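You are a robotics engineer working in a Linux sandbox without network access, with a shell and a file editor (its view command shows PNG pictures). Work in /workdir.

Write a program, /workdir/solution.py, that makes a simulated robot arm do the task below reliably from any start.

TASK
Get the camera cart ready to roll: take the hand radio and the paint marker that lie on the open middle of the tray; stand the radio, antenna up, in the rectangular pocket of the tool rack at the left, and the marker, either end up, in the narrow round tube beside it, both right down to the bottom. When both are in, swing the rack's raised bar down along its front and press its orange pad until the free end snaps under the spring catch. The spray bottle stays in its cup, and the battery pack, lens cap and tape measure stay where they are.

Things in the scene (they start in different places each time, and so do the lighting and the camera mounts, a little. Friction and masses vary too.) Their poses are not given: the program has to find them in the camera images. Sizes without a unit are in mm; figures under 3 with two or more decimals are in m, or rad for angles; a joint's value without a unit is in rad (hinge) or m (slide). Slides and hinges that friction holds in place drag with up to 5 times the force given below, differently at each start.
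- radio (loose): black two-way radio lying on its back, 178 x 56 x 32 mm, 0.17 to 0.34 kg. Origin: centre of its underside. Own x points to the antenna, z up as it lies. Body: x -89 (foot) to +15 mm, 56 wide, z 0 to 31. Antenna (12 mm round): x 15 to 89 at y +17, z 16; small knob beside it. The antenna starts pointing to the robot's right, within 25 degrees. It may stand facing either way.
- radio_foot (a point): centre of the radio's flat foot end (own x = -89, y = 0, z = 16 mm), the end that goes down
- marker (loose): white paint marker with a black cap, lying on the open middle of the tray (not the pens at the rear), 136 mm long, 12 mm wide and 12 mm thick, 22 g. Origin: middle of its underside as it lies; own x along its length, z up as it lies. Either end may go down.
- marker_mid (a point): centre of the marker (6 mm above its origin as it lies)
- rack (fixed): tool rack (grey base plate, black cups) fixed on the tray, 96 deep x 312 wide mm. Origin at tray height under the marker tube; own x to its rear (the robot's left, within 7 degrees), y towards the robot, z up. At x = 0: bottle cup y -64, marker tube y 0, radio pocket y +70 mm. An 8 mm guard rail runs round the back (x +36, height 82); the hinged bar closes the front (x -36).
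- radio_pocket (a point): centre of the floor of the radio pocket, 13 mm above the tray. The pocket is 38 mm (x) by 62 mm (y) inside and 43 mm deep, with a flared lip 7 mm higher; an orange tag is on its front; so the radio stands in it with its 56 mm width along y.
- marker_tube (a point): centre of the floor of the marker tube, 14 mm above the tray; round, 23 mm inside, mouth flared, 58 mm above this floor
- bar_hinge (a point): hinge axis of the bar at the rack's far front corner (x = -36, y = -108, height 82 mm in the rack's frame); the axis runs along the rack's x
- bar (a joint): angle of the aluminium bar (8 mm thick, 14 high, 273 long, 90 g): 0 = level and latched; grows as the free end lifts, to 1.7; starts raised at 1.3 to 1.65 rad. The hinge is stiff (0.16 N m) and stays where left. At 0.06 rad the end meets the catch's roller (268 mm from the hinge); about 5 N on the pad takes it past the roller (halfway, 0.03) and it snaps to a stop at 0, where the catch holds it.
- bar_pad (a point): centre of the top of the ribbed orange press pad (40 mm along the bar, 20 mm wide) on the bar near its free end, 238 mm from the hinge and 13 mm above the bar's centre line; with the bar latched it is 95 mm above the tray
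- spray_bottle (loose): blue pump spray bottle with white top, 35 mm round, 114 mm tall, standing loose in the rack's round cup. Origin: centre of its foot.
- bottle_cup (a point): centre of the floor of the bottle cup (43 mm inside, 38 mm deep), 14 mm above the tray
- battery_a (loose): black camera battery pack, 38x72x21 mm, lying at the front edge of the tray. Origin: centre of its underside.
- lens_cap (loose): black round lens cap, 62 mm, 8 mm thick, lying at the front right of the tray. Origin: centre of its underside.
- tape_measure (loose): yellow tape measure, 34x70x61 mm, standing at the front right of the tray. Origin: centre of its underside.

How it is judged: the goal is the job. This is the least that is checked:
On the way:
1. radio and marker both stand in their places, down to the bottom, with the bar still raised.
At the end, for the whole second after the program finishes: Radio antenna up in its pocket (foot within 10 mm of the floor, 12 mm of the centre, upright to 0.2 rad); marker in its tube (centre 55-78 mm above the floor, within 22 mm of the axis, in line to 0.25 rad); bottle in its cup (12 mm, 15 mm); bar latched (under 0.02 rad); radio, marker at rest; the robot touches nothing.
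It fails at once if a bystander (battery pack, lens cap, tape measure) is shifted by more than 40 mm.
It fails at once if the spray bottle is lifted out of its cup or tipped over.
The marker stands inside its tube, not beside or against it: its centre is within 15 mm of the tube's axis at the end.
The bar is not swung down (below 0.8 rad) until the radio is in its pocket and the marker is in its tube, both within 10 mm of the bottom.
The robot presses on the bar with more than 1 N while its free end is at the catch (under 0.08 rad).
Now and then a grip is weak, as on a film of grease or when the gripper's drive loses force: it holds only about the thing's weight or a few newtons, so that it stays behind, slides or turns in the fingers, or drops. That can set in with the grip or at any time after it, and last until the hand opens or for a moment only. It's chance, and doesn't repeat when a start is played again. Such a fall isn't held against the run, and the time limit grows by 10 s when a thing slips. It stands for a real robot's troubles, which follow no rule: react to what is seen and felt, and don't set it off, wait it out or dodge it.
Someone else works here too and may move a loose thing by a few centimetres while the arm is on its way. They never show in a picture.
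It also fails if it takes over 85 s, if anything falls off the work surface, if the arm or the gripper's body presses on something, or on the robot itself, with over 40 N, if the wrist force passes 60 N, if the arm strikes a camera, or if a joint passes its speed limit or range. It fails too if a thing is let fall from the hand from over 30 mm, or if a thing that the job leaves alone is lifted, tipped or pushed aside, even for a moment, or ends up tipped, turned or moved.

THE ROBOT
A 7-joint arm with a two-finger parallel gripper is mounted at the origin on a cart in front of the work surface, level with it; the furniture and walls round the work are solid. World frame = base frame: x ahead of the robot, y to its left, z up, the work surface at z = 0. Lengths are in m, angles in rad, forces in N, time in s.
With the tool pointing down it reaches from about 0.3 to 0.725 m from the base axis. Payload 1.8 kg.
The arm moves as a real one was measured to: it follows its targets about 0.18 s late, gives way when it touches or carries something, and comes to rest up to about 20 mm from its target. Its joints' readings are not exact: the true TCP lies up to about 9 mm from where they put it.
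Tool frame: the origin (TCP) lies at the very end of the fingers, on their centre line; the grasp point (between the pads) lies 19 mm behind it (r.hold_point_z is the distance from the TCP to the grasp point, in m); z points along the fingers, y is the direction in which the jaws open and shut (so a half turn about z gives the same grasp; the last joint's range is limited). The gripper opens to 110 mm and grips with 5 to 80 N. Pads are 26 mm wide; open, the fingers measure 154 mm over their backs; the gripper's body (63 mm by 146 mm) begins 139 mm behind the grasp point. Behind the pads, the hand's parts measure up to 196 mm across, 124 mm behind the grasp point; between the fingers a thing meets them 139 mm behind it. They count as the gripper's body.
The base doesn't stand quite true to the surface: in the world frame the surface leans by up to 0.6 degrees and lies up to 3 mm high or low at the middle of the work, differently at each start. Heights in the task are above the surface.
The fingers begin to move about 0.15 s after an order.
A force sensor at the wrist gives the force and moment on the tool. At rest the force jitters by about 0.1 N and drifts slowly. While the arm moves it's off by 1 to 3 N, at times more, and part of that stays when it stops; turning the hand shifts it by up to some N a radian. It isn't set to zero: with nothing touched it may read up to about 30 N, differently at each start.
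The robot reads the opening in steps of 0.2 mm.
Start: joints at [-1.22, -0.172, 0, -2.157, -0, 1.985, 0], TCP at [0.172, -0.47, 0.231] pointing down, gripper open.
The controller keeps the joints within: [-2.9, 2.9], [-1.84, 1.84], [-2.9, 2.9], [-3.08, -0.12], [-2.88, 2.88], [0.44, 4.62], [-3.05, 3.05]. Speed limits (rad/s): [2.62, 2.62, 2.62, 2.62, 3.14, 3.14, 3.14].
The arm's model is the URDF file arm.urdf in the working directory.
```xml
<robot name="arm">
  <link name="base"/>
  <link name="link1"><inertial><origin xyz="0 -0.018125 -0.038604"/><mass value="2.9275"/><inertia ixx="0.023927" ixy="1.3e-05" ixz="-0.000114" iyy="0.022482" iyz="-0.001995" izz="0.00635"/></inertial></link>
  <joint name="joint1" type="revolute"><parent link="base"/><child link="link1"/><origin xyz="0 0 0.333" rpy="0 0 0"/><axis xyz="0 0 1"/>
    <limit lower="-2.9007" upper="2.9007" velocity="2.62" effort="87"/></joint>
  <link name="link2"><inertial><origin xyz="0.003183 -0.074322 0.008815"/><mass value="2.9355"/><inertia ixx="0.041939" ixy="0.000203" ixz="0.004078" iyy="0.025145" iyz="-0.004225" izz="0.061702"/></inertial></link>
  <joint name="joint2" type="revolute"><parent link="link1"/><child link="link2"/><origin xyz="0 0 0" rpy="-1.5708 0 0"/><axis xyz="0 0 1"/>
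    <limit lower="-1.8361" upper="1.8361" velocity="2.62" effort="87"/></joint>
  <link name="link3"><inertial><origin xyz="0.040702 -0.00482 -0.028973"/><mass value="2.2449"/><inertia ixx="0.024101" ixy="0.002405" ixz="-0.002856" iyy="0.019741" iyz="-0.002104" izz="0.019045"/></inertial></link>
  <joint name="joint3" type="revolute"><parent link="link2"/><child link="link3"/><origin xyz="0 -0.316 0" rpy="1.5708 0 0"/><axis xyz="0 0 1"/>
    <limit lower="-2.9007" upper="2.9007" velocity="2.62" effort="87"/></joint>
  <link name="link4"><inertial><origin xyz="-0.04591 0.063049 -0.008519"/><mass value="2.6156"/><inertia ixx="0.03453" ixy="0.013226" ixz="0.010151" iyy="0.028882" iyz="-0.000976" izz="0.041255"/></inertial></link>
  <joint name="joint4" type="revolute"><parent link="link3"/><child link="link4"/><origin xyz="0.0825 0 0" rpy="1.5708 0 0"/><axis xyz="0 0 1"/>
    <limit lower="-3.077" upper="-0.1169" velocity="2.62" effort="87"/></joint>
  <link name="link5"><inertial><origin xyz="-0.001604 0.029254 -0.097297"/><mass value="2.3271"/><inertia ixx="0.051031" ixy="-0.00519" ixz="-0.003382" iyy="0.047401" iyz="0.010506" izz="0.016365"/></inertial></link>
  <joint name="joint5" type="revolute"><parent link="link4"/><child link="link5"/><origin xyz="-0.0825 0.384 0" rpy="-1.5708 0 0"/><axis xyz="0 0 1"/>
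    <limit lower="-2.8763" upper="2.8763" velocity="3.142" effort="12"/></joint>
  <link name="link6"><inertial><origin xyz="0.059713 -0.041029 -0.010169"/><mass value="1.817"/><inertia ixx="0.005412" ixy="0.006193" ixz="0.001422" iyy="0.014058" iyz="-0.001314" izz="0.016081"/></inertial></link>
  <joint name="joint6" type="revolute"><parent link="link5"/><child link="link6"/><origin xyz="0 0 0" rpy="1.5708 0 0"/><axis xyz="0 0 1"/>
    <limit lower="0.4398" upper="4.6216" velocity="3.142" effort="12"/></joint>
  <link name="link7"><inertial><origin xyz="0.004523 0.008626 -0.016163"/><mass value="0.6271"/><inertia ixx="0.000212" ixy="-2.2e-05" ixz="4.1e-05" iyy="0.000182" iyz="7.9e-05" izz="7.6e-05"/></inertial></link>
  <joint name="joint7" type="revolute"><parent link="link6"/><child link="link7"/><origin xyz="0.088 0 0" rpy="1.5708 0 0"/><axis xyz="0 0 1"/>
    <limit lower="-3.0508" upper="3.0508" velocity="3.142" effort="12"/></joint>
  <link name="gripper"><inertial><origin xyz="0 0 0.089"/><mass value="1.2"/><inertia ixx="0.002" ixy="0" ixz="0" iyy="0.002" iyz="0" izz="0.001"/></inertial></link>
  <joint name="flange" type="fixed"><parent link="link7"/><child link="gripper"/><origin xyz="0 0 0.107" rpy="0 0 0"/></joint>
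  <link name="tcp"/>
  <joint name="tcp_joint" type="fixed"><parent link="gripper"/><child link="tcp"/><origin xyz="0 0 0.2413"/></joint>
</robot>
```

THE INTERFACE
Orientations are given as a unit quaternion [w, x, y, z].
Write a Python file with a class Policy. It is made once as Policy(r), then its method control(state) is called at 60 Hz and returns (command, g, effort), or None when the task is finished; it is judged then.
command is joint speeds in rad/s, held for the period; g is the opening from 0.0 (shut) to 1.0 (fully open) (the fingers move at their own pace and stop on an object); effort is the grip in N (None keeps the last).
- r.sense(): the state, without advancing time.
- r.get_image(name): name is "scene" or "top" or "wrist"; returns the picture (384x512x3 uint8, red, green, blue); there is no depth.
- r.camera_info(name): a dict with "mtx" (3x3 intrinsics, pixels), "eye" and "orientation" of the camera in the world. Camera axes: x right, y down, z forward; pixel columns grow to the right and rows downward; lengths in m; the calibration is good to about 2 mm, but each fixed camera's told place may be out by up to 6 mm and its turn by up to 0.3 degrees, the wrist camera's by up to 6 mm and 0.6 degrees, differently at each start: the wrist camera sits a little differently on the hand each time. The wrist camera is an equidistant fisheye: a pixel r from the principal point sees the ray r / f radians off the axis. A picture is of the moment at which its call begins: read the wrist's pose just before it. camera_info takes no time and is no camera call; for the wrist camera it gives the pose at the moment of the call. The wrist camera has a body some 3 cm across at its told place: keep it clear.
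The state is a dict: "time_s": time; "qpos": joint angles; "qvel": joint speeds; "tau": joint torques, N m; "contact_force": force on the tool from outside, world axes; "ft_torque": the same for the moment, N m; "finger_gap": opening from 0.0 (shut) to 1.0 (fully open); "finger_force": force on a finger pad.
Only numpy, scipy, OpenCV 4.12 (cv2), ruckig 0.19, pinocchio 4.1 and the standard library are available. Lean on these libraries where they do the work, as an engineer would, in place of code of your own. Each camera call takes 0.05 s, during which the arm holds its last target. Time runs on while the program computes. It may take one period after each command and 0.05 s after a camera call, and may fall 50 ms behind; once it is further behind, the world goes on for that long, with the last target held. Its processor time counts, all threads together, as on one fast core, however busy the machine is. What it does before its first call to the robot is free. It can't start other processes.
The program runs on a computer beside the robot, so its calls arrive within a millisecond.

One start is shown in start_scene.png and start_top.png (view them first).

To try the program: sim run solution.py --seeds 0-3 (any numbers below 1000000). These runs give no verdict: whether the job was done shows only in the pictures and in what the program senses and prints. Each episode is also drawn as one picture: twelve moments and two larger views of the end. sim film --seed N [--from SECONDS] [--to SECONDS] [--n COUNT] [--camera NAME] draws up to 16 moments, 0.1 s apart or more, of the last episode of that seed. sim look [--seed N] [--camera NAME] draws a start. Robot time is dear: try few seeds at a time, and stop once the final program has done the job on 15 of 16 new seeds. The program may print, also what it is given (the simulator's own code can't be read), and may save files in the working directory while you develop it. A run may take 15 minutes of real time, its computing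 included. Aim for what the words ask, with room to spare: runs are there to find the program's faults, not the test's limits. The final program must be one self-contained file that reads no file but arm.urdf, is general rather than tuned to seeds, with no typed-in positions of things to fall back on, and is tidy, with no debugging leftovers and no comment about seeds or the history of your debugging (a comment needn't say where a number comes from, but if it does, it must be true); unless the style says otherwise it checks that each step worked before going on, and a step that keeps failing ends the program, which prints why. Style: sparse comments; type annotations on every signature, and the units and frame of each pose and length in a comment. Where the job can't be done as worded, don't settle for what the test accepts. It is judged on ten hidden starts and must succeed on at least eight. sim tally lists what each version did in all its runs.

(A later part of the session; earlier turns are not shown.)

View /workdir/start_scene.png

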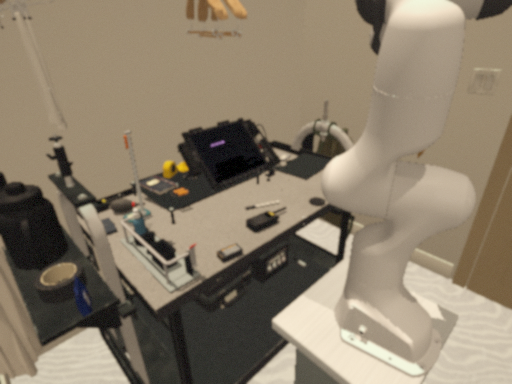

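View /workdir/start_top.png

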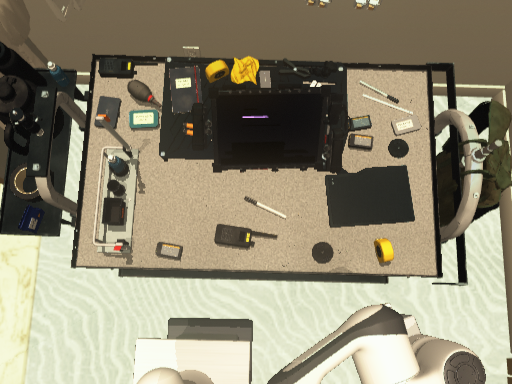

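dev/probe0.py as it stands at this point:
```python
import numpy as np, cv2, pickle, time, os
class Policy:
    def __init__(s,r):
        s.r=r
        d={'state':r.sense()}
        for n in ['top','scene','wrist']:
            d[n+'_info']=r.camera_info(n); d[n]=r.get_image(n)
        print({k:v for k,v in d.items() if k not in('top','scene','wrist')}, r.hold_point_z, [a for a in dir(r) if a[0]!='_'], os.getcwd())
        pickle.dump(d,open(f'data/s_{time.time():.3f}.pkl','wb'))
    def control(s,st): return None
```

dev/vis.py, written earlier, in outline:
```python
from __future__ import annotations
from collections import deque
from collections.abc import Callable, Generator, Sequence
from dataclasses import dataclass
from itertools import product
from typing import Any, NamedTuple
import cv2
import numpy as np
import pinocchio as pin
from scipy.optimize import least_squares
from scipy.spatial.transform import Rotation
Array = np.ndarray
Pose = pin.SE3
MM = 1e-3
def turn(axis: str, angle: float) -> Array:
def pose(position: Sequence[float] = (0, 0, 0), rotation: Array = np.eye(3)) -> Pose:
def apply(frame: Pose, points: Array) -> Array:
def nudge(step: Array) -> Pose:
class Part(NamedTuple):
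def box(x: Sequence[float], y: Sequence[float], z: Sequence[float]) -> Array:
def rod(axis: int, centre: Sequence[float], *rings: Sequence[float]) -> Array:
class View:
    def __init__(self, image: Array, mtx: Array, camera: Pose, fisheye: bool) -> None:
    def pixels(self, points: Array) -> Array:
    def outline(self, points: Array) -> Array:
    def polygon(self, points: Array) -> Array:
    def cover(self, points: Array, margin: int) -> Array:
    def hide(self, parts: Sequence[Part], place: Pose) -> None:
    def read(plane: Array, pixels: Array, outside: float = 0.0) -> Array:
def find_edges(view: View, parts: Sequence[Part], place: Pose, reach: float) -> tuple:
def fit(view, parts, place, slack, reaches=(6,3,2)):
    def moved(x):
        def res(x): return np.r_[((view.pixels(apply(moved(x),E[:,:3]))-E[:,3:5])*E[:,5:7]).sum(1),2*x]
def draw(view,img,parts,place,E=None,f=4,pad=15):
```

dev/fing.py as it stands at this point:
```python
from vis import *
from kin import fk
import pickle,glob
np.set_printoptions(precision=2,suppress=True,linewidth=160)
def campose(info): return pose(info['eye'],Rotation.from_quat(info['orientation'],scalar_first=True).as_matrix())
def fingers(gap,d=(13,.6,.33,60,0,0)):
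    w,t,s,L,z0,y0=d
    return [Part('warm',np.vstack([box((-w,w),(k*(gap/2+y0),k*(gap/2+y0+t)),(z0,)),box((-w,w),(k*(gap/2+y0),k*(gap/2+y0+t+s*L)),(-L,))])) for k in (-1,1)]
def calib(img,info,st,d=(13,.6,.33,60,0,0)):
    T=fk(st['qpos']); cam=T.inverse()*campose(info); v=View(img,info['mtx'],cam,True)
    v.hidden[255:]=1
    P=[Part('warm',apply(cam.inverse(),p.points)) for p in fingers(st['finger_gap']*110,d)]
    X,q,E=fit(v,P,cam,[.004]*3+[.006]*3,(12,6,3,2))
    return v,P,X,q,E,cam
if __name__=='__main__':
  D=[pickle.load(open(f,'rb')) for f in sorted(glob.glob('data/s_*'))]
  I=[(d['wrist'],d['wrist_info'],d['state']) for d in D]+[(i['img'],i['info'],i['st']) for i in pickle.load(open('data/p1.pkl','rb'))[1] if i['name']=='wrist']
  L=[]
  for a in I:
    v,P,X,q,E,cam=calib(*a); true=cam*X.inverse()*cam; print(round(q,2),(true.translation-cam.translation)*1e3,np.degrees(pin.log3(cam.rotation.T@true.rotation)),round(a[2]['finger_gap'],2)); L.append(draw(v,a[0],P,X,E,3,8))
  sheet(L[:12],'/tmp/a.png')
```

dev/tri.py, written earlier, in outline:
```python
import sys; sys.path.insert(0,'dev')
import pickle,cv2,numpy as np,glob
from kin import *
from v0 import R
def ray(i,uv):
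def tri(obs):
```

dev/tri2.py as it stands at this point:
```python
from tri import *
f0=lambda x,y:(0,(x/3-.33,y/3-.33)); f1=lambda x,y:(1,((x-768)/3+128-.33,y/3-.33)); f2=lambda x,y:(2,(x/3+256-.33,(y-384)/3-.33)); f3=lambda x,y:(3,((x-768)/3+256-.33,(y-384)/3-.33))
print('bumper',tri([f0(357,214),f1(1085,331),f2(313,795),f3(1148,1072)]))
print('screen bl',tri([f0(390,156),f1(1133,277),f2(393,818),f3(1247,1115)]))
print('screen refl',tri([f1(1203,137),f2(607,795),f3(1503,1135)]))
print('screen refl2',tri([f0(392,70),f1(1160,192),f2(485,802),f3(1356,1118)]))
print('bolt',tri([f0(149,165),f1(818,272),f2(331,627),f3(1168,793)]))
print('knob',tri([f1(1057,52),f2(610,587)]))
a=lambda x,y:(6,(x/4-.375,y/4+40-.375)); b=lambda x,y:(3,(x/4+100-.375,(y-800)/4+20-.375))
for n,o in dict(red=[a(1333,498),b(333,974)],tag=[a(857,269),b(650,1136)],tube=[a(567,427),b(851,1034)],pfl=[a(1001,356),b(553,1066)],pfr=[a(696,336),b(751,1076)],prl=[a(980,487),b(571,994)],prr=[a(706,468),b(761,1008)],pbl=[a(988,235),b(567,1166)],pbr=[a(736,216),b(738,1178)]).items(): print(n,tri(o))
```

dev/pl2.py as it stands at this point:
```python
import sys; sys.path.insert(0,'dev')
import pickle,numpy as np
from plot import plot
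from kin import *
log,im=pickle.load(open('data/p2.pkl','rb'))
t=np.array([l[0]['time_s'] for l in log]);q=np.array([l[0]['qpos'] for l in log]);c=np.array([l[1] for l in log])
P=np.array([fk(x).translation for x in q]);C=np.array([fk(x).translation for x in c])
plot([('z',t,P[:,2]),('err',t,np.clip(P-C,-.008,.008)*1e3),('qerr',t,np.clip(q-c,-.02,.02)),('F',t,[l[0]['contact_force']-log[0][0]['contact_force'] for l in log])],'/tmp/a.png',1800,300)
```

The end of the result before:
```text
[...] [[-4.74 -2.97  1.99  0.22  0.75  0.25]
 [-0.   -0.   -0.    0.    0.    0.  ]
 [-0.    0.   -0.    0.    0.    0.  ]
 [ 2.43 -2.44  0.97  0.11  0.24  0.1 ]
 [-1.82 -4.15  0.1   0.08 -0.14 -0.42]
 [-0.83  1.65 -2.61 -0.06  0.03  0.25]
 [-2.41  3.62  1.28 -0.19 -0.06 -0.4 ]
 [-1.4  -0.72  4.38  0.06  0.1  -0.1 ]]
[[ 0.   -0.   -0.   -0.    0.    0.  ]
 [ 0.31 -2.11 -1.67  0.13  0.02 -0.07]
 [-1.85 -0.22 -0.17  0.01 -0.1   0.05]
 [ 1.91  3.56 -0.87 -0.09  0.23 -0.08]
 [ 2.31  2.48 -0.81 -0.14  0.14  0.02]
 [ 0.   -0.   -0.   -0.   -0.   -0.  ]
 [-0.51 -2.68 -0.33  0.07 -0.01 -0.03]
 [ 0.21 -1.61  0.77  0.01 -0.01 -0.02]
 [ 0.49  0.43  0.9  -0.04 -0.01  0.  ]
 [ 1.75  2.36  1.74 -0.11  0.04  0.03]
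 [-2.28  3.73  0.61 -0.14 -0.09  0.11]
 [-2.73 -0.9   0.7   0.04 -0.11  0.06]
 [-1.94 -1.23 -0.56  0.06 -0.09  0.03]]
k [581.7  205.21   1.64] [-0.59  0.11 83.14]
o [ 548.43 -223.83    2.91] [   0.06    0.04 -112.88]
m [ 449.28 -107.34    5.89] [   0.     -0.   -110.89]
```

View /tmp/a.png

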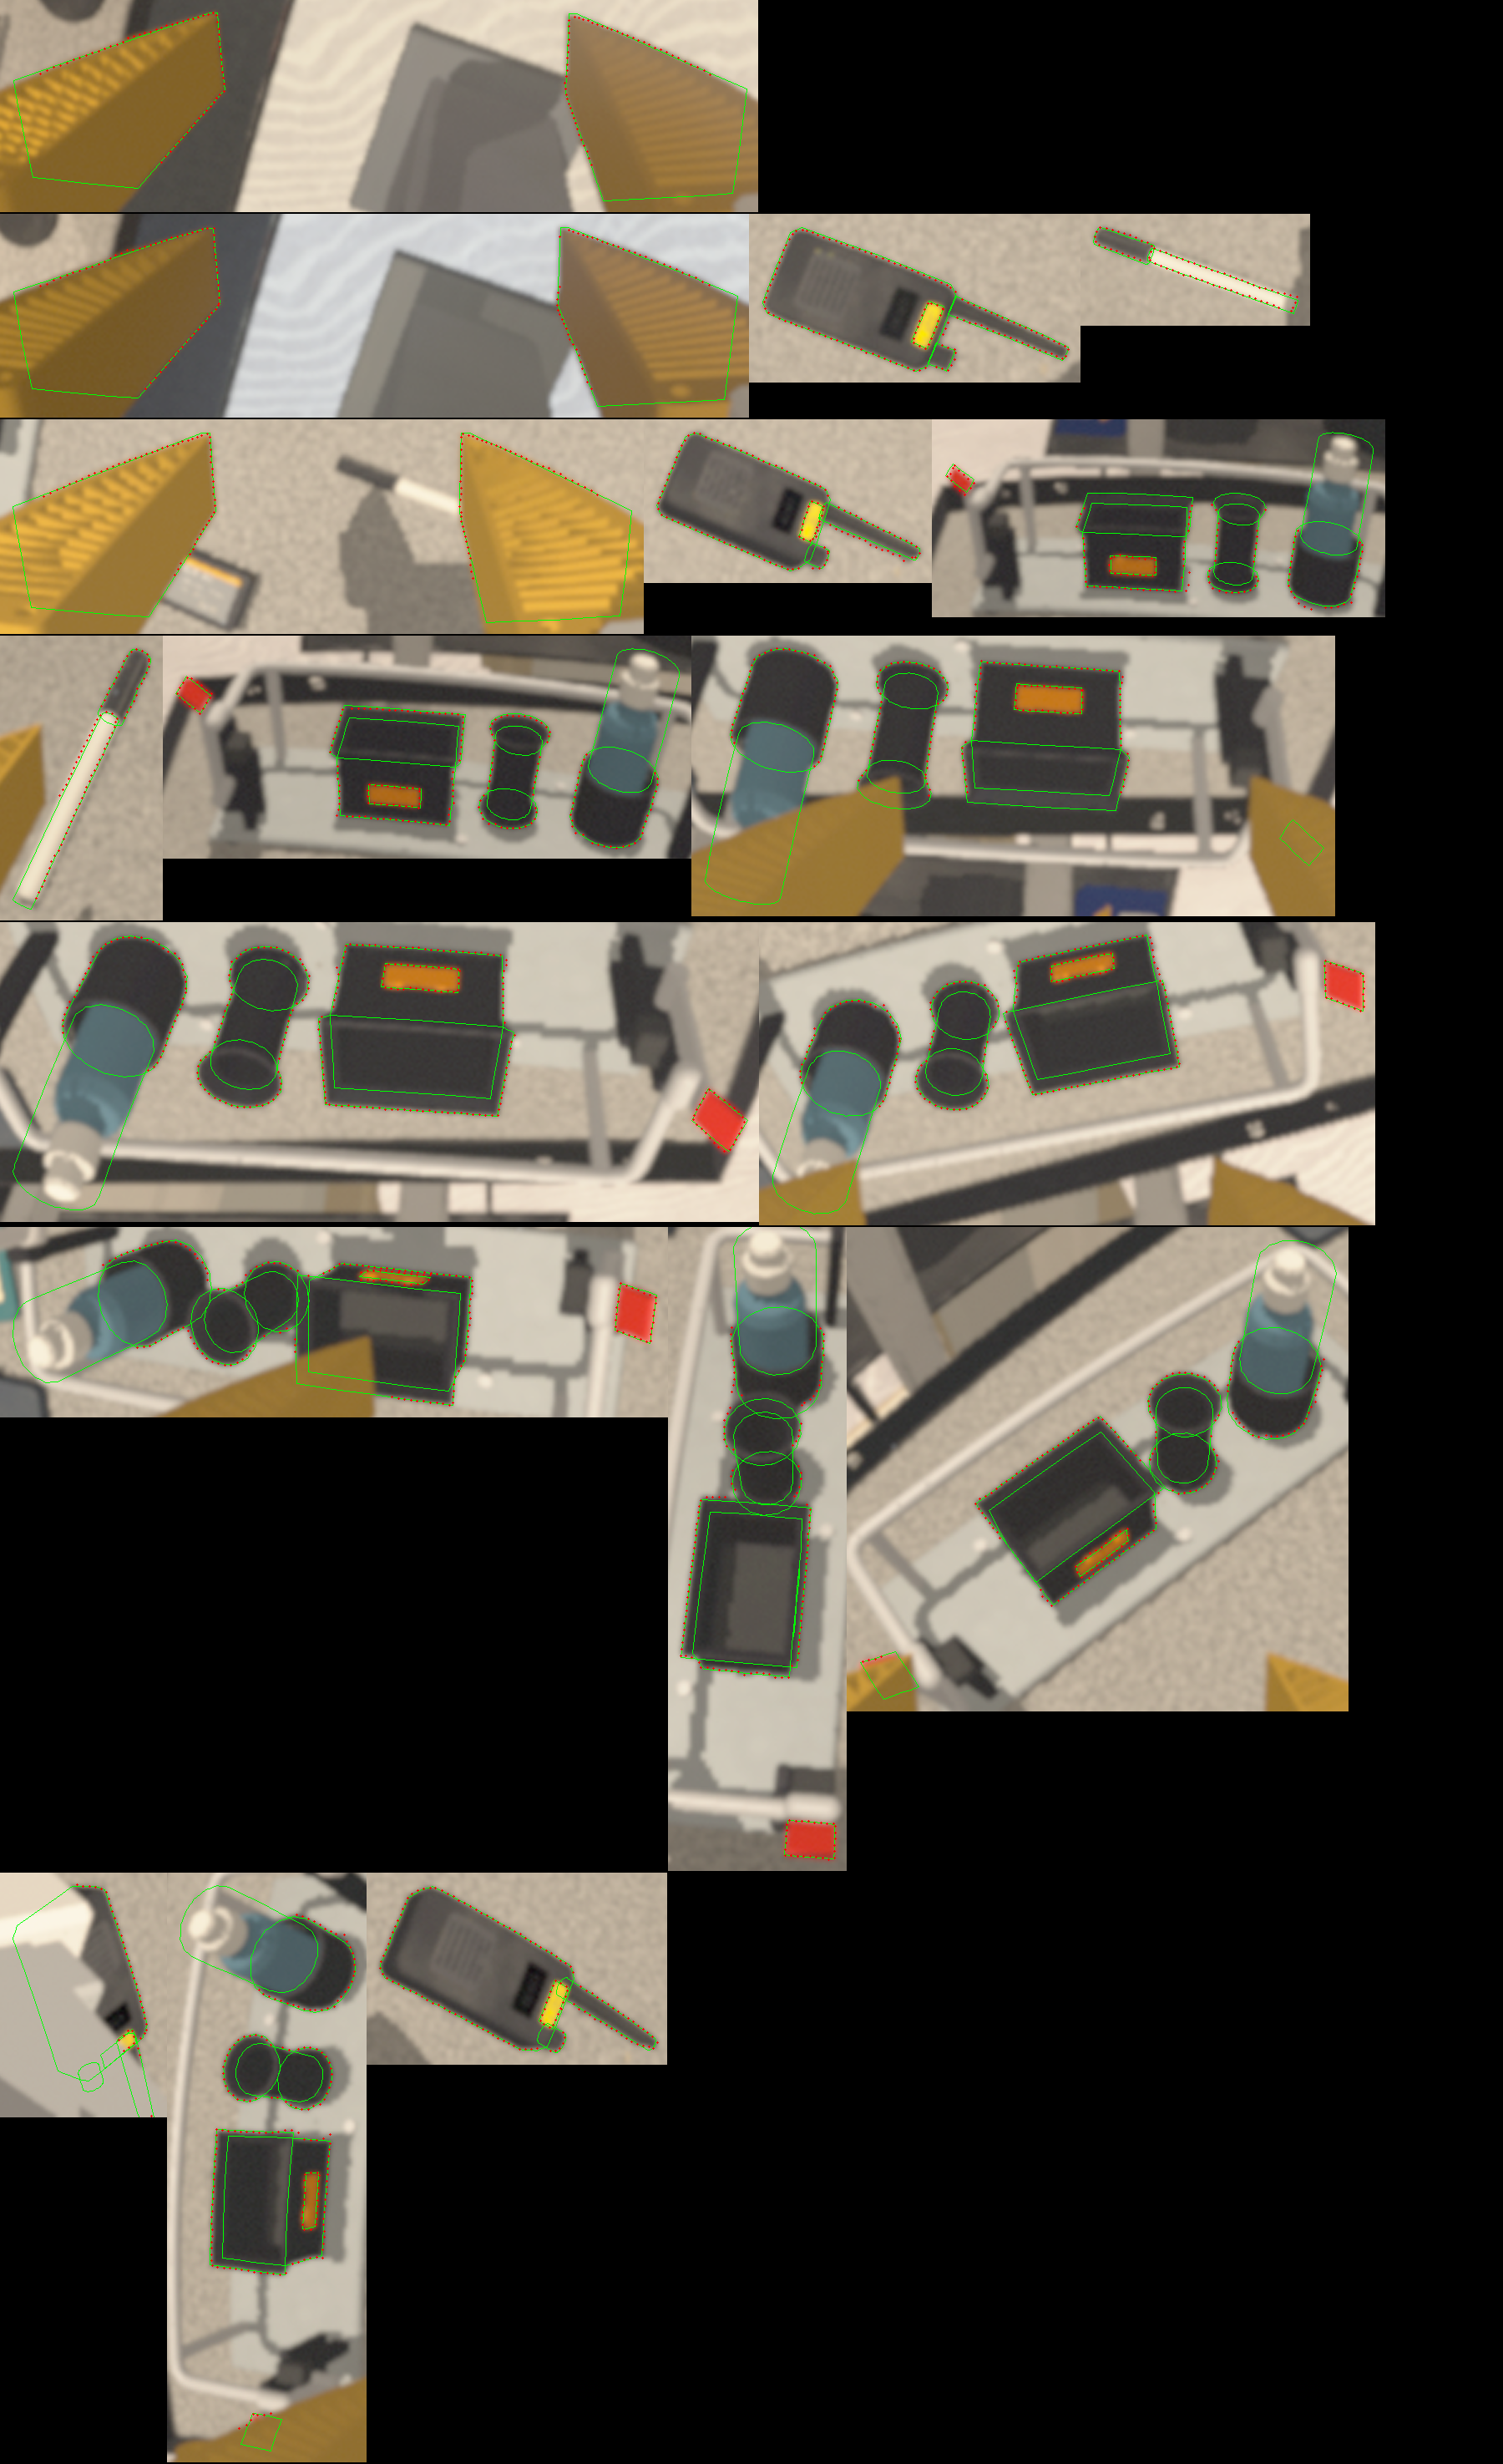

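```bash
cd /workdir; sed -i '/print(/d' dev/probe0.py; sim run dev/probe0.py --seeds 6-25 | tail -1
cd dev; cat >> vis.py <<'E'

RADIO = (
    Part('dark', np.vstack([box((-89, 15), (-22.5, 22.5), (4, 27)), box((-84, 10), (-27.6, 27.6), (4, 27)),
                            box((-84, 10), (-22.5, 22.5), (0, 31))])),
    Part('dark', rod(0, (17, 16), (15, 6), (89, 4.4))),
    Part('dark', rod(0, (-14, 16), (15, 6.5), (27, 6.5))))
MARKER = (Part('dark', rod(0, (0, 6), (-68, 5.5), (-30, 6))), Part('light', rod(0, (0, 6), (-30, 5.4), (68, 5.4))))
RACK = (
    Part('dark', box((-21.8, 21.8), (36, 104), (10.5, 56))),
    Part('dark', np.vstack([box((-21.8, 21.8), (36, 104), (56,)), box((-25.5, 25.5), (32.5, 107.5), (62.6,))])),
    Part('dark', rod(2, (0, 0), (10.5, 18.6), (13, 18.6))),
    Part('dark', rod(2, (0, 0), (14, 14), (66, 14))),
    Part('dark', rod(2, (0, 0), (64.5, 14), (72.4, 17.8))),
    Part('dark', rod(2, (0, -64), (10.5, 24), (53, 24))),
    Part('plain', rod(2, (0, -64), (52, 20), (128, 18))),
    Part('warm', box((-22.2,), (54.4, 85.6), (23, 38))),
    Part('warm', np.vstack([box((-45.5, -27.5), (172,), (101,)), box((-45.5, -27.5), (184,), (114,))])))

def search(view, parts, places, span, cell):
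    """best match"""
    centre = places[0].translation
    height = centre[2] + 0.012
    eye = view.camera.translation
    def flatten(points):
        return (eye + (points - eye) * (height - eye[2]) / (points[:, 2:] - eye[2]))[:, :2]
    shapes = [[flatten(apply(p, part.points)) for part in parts] for p in places]
    every = np.vstack([np.vstack(s) for s in shapes])
    border = 4*cell
    low, high = every.min(0) - border - span, every.max(0) + border + span
    gx, gy = np.meshgrid(np.arange(low[0], high[0], cell), np.arange(low[1], high[1], cell))
    pixels = view.pixels(np.dstack([gx, gy, np.full(gx.shape, height)]))
    plan = np.log(view.read(view.shade, pixels) + 10)
    seen = view.read(view.hidden, pixels, 1.0) < 0.1
    plan = np.where(seen, plan - np.median(plan[seen]), 0).clip(-1.2,.6).astype(np.float32)
    best = (-1.0, None)
    for place, shape in zip(places, shapes):
        corner = np.vstack(shape).min(0) - border
        size = ((np.vstack(shape).max(0) + border - corner) / cell).astype(int)[::-1]
        tone = np.full(size, 128, np.uint8); mask=np.zeros(size,np.uint8)
        rims=[cv2.convexHull(np.round((flat - corner) / cell * 16).astype(np.int32)) for flat in shape]
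        for part, rim in zip(parts, rims):
            if part.look in ('dark','light'):
                cv2.fillConvexPoly(tone, rim, 0 if part.look=='dark' else 190, cv2.LINE_8, 4)
        mask=cv2.dilate((tone!=128).astype(np.uint8),np.ones((7,7),np.uint8))
        for part, rim in zip(parts, rims):
            if part.look=='plain': cv2.fillConvexPoly(mask, rim, 0, cv2.LINE_8, 4)
        weight=(tone-tone[mask>0].mean())*mask
        weight=(weight/np.linalg.norm(weight)).astype(np.float32); m=mask.astype(np.float32); n=m.sum()
        spread=cv2.matchTemplate(plan**2,m,cv2.TM_CCORR)-cv2.matchTemplate(plan,m,cv2.TM_CCORR)**2/n
        score=cv2.matchTemplate(plan,weight,cv2.TM_CCORR)/np.sqrt(spread+0.02*n)
        _,top,_,at=cv2.minMaxLoc(score)
        if top>best[0]: best=top,pose(np.r_[low+np.array(at)*cell-corner,0])*place
    return best
E
cat > top.py <<'E'
from vis import *
from fing import campose
import pickle,glob,time
np.set_printoptions(precision=0,suppress=True,linewidth=160)
L=[]
for f in sorted(glob.glob('data/s_*')):
    d=pickle.load(open(f,'rb')); v=View(d['top'],d['top_info']['mtx'],campose(d['top_info']),False); s=''
    for P,c,yaws,span in ((RACK,(.58,.21,0),np.arange(80,101,4),(.07,.07)),(RADIO,(.49,-.13,0),np.arange(0,360,8),(.12,.2)),(MARKER,(.49,-.13,0),np.arange(0,360,6),(.12,.2))):
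        t=time.process_time(); sc,X=search(v,P,[pose(c,turn('z',np.radians(y))) for y in yaws],np.array(span),.003);t1=time.process_time()
        X,q,E=fit(v,P,X,[.01,.01,0,0,0,.1],(3,2)); s+=f'| {sc:.2f} {q:.2f} {X.translation[:2]*1e3} {np.degrees(pin.rpy.matrixToRpy(X.rotation)[2]):5.0f} {t1-t:.2f} {time.process_time()-t1:.2f}'
        if len(L)<24: L.append(draw(v,d['top'],P,X,E,4,5))
    print(s)
sheet(L,'/tmp/a.png')
E
python3 top.py
cat > tri3.py <<'E'
import tri,pickle,numpy as np
from vis import *; from fing import campose
d,mo,ob=pickle.load(open('ba.pkl','rb'))
for w in tri.W:
    c=campose(w['info'])*nudge(mo[0]*[.003,.003,.003,.006,.006,.006]); w['info']=dict(w['info'],eye=c.translation,orientation=Rotation.from_matrix(c.rotation).as_quat(scalar_first=True))
import tri2
from tri2 import *
print('tab',tri([f0(523,186),f1(1243,330),f2(372,984),f3(1193,1328)]),tri([f0(522,168),f1(1252,310),f2(401,976),f3(1231,1326)]))
E
python3 tri3.py | sed 's/np.float64//g'
```

View /tmp/a.png

```text
20 run
| 0.83 0.87 [552. 201.]    91 0.04 0.07| 0.84 1.00 [ 535. -149.]   -98 0.12 0.02| 0.76 0.93 [ 448. -212.]   -85 0.13 0.02
| 0.86 0.99 [581. 209.]    83 0.03 0.04| 0.87 1.00 [ 546. -217.]  -113 0.11 0.02| 0.74 1.00 [449. -99.]  -110 0.13 0.02
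| 0.86 0.98 [566. 249.]    96 0.03 0.04| 0.87 0.98 [ 440. -208.]   -97 0.11 0.02| 0.71 0.98 [ 531. -111.]  -100 0.13 0.02
| 0.83 0.99 [566. 212.]    84 0.03 0.04| 0.81 0.98 [ 541. -132.]  -109 0.11 0.02| 0.74 0.98 [ 446. -133.]   -96 0.14 0.02
| 0.89 0.96 [583. 220.]    84 0.03 0.04| 0.80 1.00 [ 444. -148.]   -99 0.11 0.02| 0.75 0.98 [ 531. -118.]  -103 0.13 0.02
| 0.85 0.99 [583. 234.]    87 0.03 0.04| 0.83 1.00 [534. -94.]  -107 0.13 0.02| 0.73 0.95 [437. -90.]   -89 0.15 0.03
| 0.86 0.99 [572. 211.]    88 0.04 0.04| 0.84 1.00 [531. -95.]   -88 0.10 0.02| 0.74 0.98 [ 449. -207.]   -90 0.11 0.02
| 0.87 1.00 [576. 242.]    86 0.03 0.04| 0.85 1.00 [ 450. -159.]  -105 0.11 0.02| 0.74 0.98 [ 536. -162.]   -97 0.13 0.02
| 0.86 0.97 [592. 210.]    94 0.03 0.04| 0.89 0.93 [ 535. -110.]  -111 0.11 0.02| 0.75 0.98 [ 445. -163.]   -89 0.13 0.02
| 0.85 0.99 [563. 242.]    94 0.03 0.04| 0.86 1.00 [ 531. -197.]  -106 0.11 0.02| 0.77 0.98 [ 438. -160.]  -102 0.13 0.02
| 0.83 1.00 [590. 208.]    85 0.03 0.04| 0.84 1.00 [443. -93.]  -103 0.11 0.02| 0.73 1.00 [ 539. -120.]   -85 0.13 0.02
| 0.84 0.96 [546. 217.]    84 0.03 0.04| 0.80 0.98 [ 442. -141.]   -98 0.11 0.02| 0.73 0.88 [ 532. -186.]   -89 0.13 0.02
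| 0.85 0.99 [561. 245.]    85 0.03 0.04| 0.83 1.00 [ 450. -105.]   -98 0.11 0.02| 0.73 1.00 [ 532. -182.]  -101 0.13 0.02
| 0.85 0.99 [590. 240.]    86 0.03 0.04| 0.83 1.00 [454. -90.]   -90 0.11 0.02| 0.73 0.95 [ 536. -161.]  -102 0.13 0.02
| 0.86 1.00 [580. 219.]    95 0.03 0.03| 0.86 1.00 [ 442. -138.]  -111 0.11 0.02| 0.75 0.98 [ 537. -118.]  -100 0.13 0.02
| 0.88 1.00 [569. 211.]    88 0.03 0.03| 0.82 1.00 [ 434. -120.]   -93 0.11 0.02| 0.73 0.97 [ 530. -136.]   -83 0.13 0.02
| 0.85 0.88 [578. 205.]    88 0.03 0.03| 0.84 0.90 [ 441. -215.]   -96 0.11 0.02| 0.71 1.00 [526. -87.]  -114 0.13 0.02
| 0.84 0.99 [576. 239.]    84 0.03 0.04| 0.83 1.00 [442. -90.]   -89 0.11 0.02| 0.72 1.00 [537. -95.]   -87 0.13 0.02
| 0.84 0.95 [568. 235.]    84 0.03 0.04| 0.77 1.00 [ 445. -199.]   -92 0.11 0.02| 0.75 0.95 [545. -99.]  -114 0.13 0.02
| 0.80 0.99 [558. 212.]    90 0.03 0.04| 0.82 1.00 [ 533. -217.]  -105 0.11 0.02| 0.74 0.93 [ 445. -170.]   -91 0.15 0.02
| 0.83 0.95 [569. 248.]    84 0.03 0.04| 0.77 1.00 [444. -94.]  -100 0.13 0.03| 0.73 0.95 [ 539. -133.]   -96 0.15 0.02
| 0.83 1.00 [587. 233.]    84 0.03 0.04| 0.83 0.98 [ 550. -187.]   -94 0.13 0.02| 0.70 0.95 [ 457. -126.]   -92 0.15 0.02
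| 0.86 1.00 [564. 202.]    92 0.03 0.04| 0.87 1.00 [ 436. -150.]  -111 0.13 0.02| 0.75 1.00 [ 536. -181.]   -90 0.15 0.02
| 0.86 1.00 [580. 223.]    84 0.03 0.04| 0.84 1.00 [ 448. -162.]  -103 0.13 0.02| 0.70 0.95 [ 533. -164.]  -103 0.15 0.02
| 0.83 0.95 [557. 224.]    90 0.03 0.04| 0.81 0.98 [ 537. -208.]  -101 0.13 0.03| 0.74 0.98 [ 443. -105.]   -96 0.15 0.02
| 0.83 0.94 [550. 192.]    88 0.03 0.04| 0.73 1.00 [ 529. -120.]   -86 0.13 0.02| 0.68 0.19 [502.  -3.]    90 0.15 0.02
bumper (array([ 0.61, -0.05,  0.1 ]), [(2.2), (5.0), (3.3), (2.9)])
screen bl (array([ 0.63, -0.07,  0.11]), [(2.0), (5.5), (4.1), (2.5)])
screen refl (array([ 0.68, -0.1 ,  0.16]), [(4.8), (3.1), (1.7)])
screen refl2 (array([ 0.66, -0.08,  0.13]), [(3.4), (11.0), (7.9), (6.4)])
bolt (array([0.67, 0.1 , 0.06]), [(2.7), (6.2), (3.8), (2.6)])
knob (array([ 0.7 , -0.04,  0.2 ]), [(4.8), (4.8)])
red (array([0.39, 0.21, 0.09]), [(0.9), (0.9)])
tag (array([0.51, 0.2 , 0.02]), [(1.6), (1.6)])
tube (array([0.58, 0.21, 0.07]), [(2.1), (2.1)])
pfl (array([0.47, 0.21, 0.05]), [(0.4), (0.4)])
pfr (array([0.54, 0.18, 0.07]), [(1.4), (1.4)])
prl (array([0.47, 0.26, 0.04]), [(1.2), (1.2)])
prr (array([0.55, 0.24, 0.06]), [(1.9), (1.9)])
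pbl (array([ 0.47,  0.21, -0.  ]), [(0.3), (0.3)])
pbr (array([0.54, 0.19, 0.01]), [(1.3), (1.3)])
tab (array([ 0.62, -0.12,  0.09]), [(2.7), (4.8), (3.2), (3.1)]) (array([ 0.62, -0.13,  0.1 ]), [(2.1), (4.7), (3.3), (2.8)])
```

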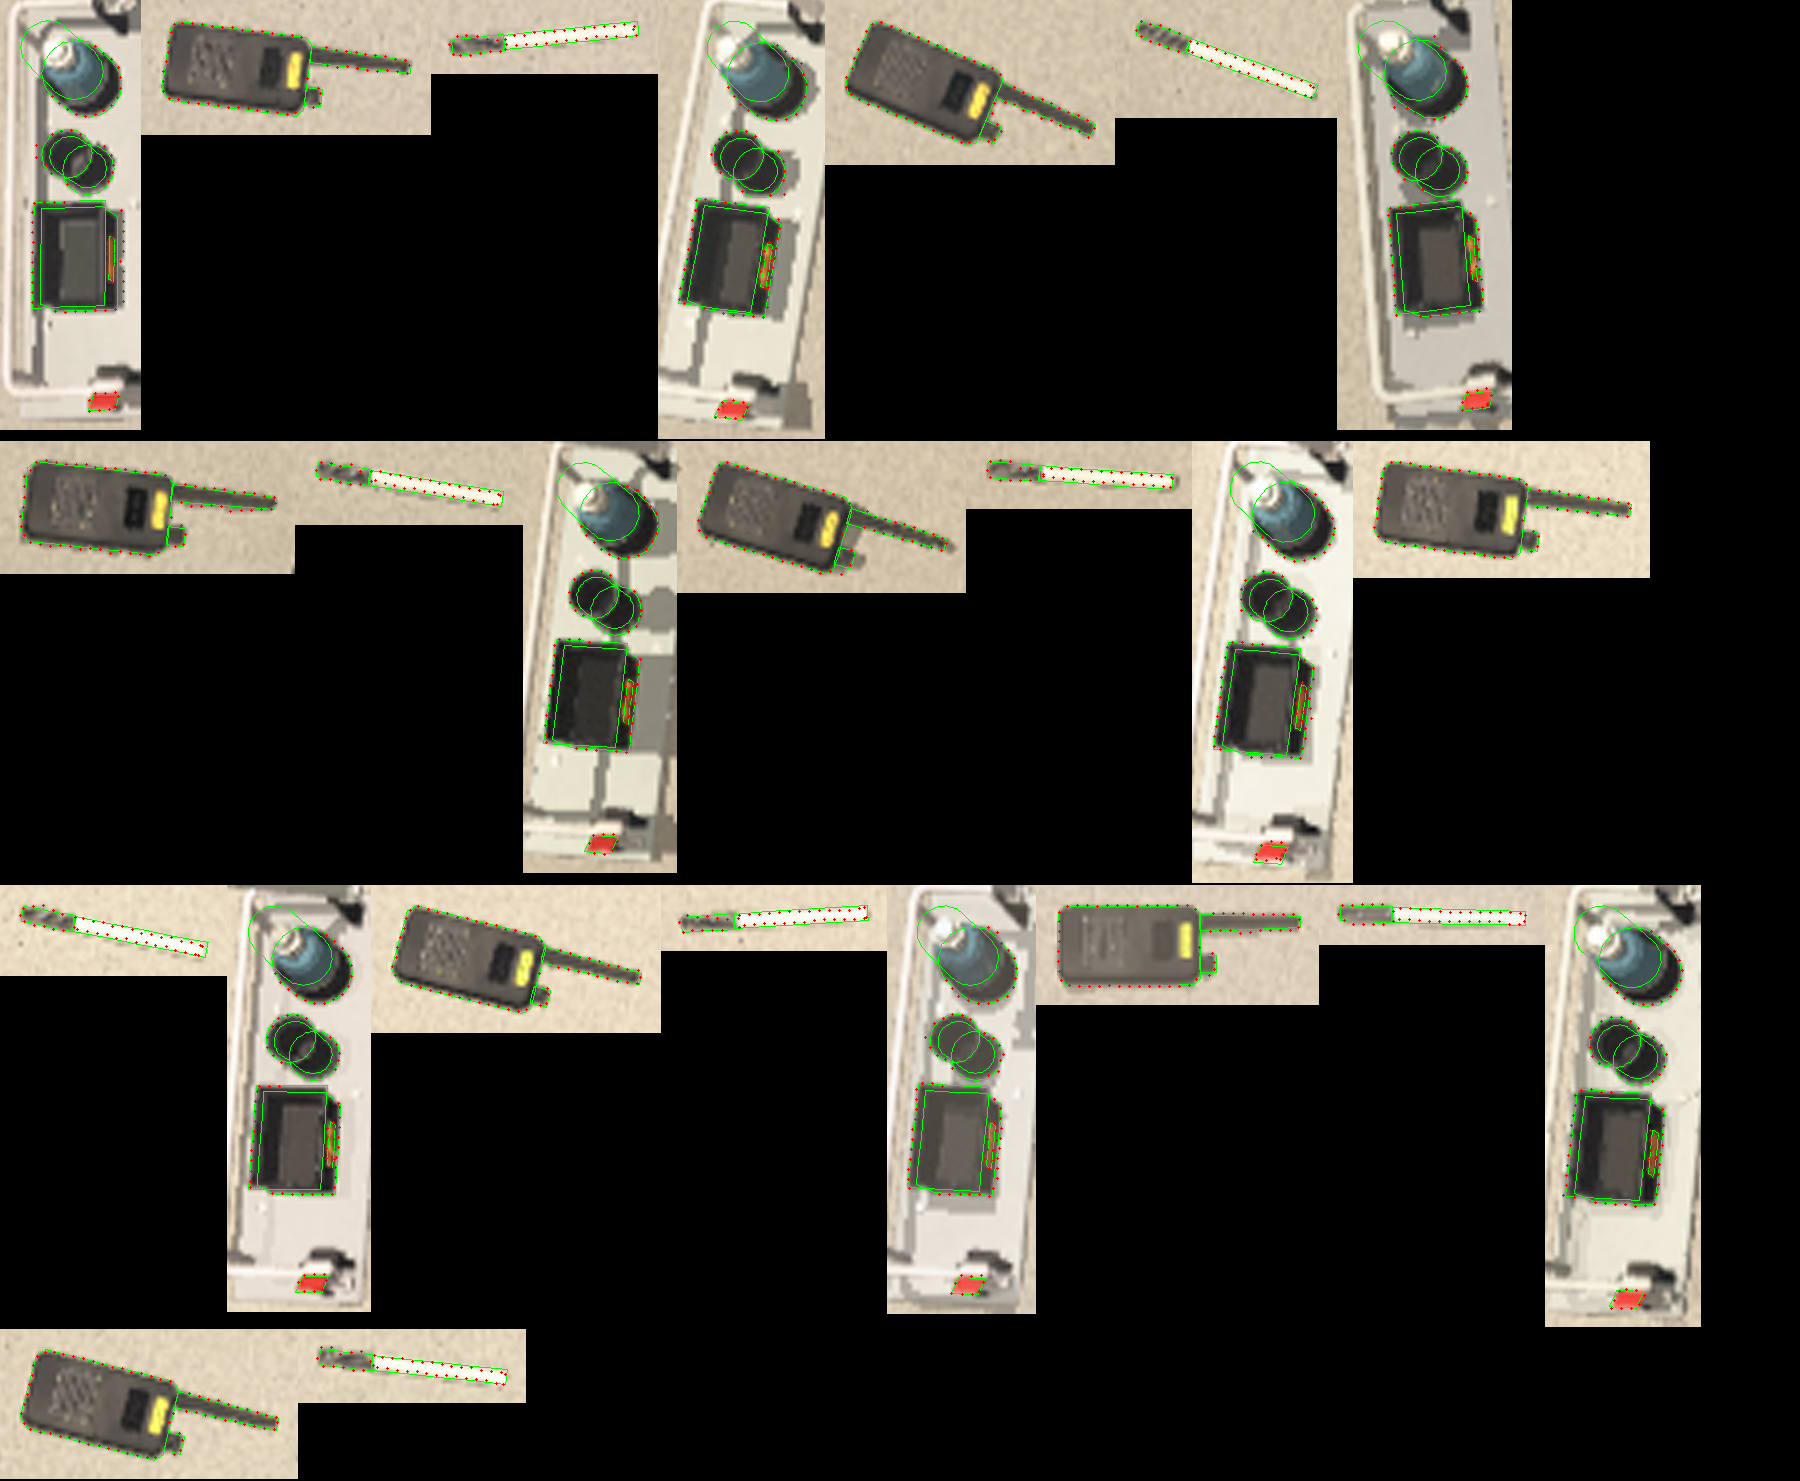

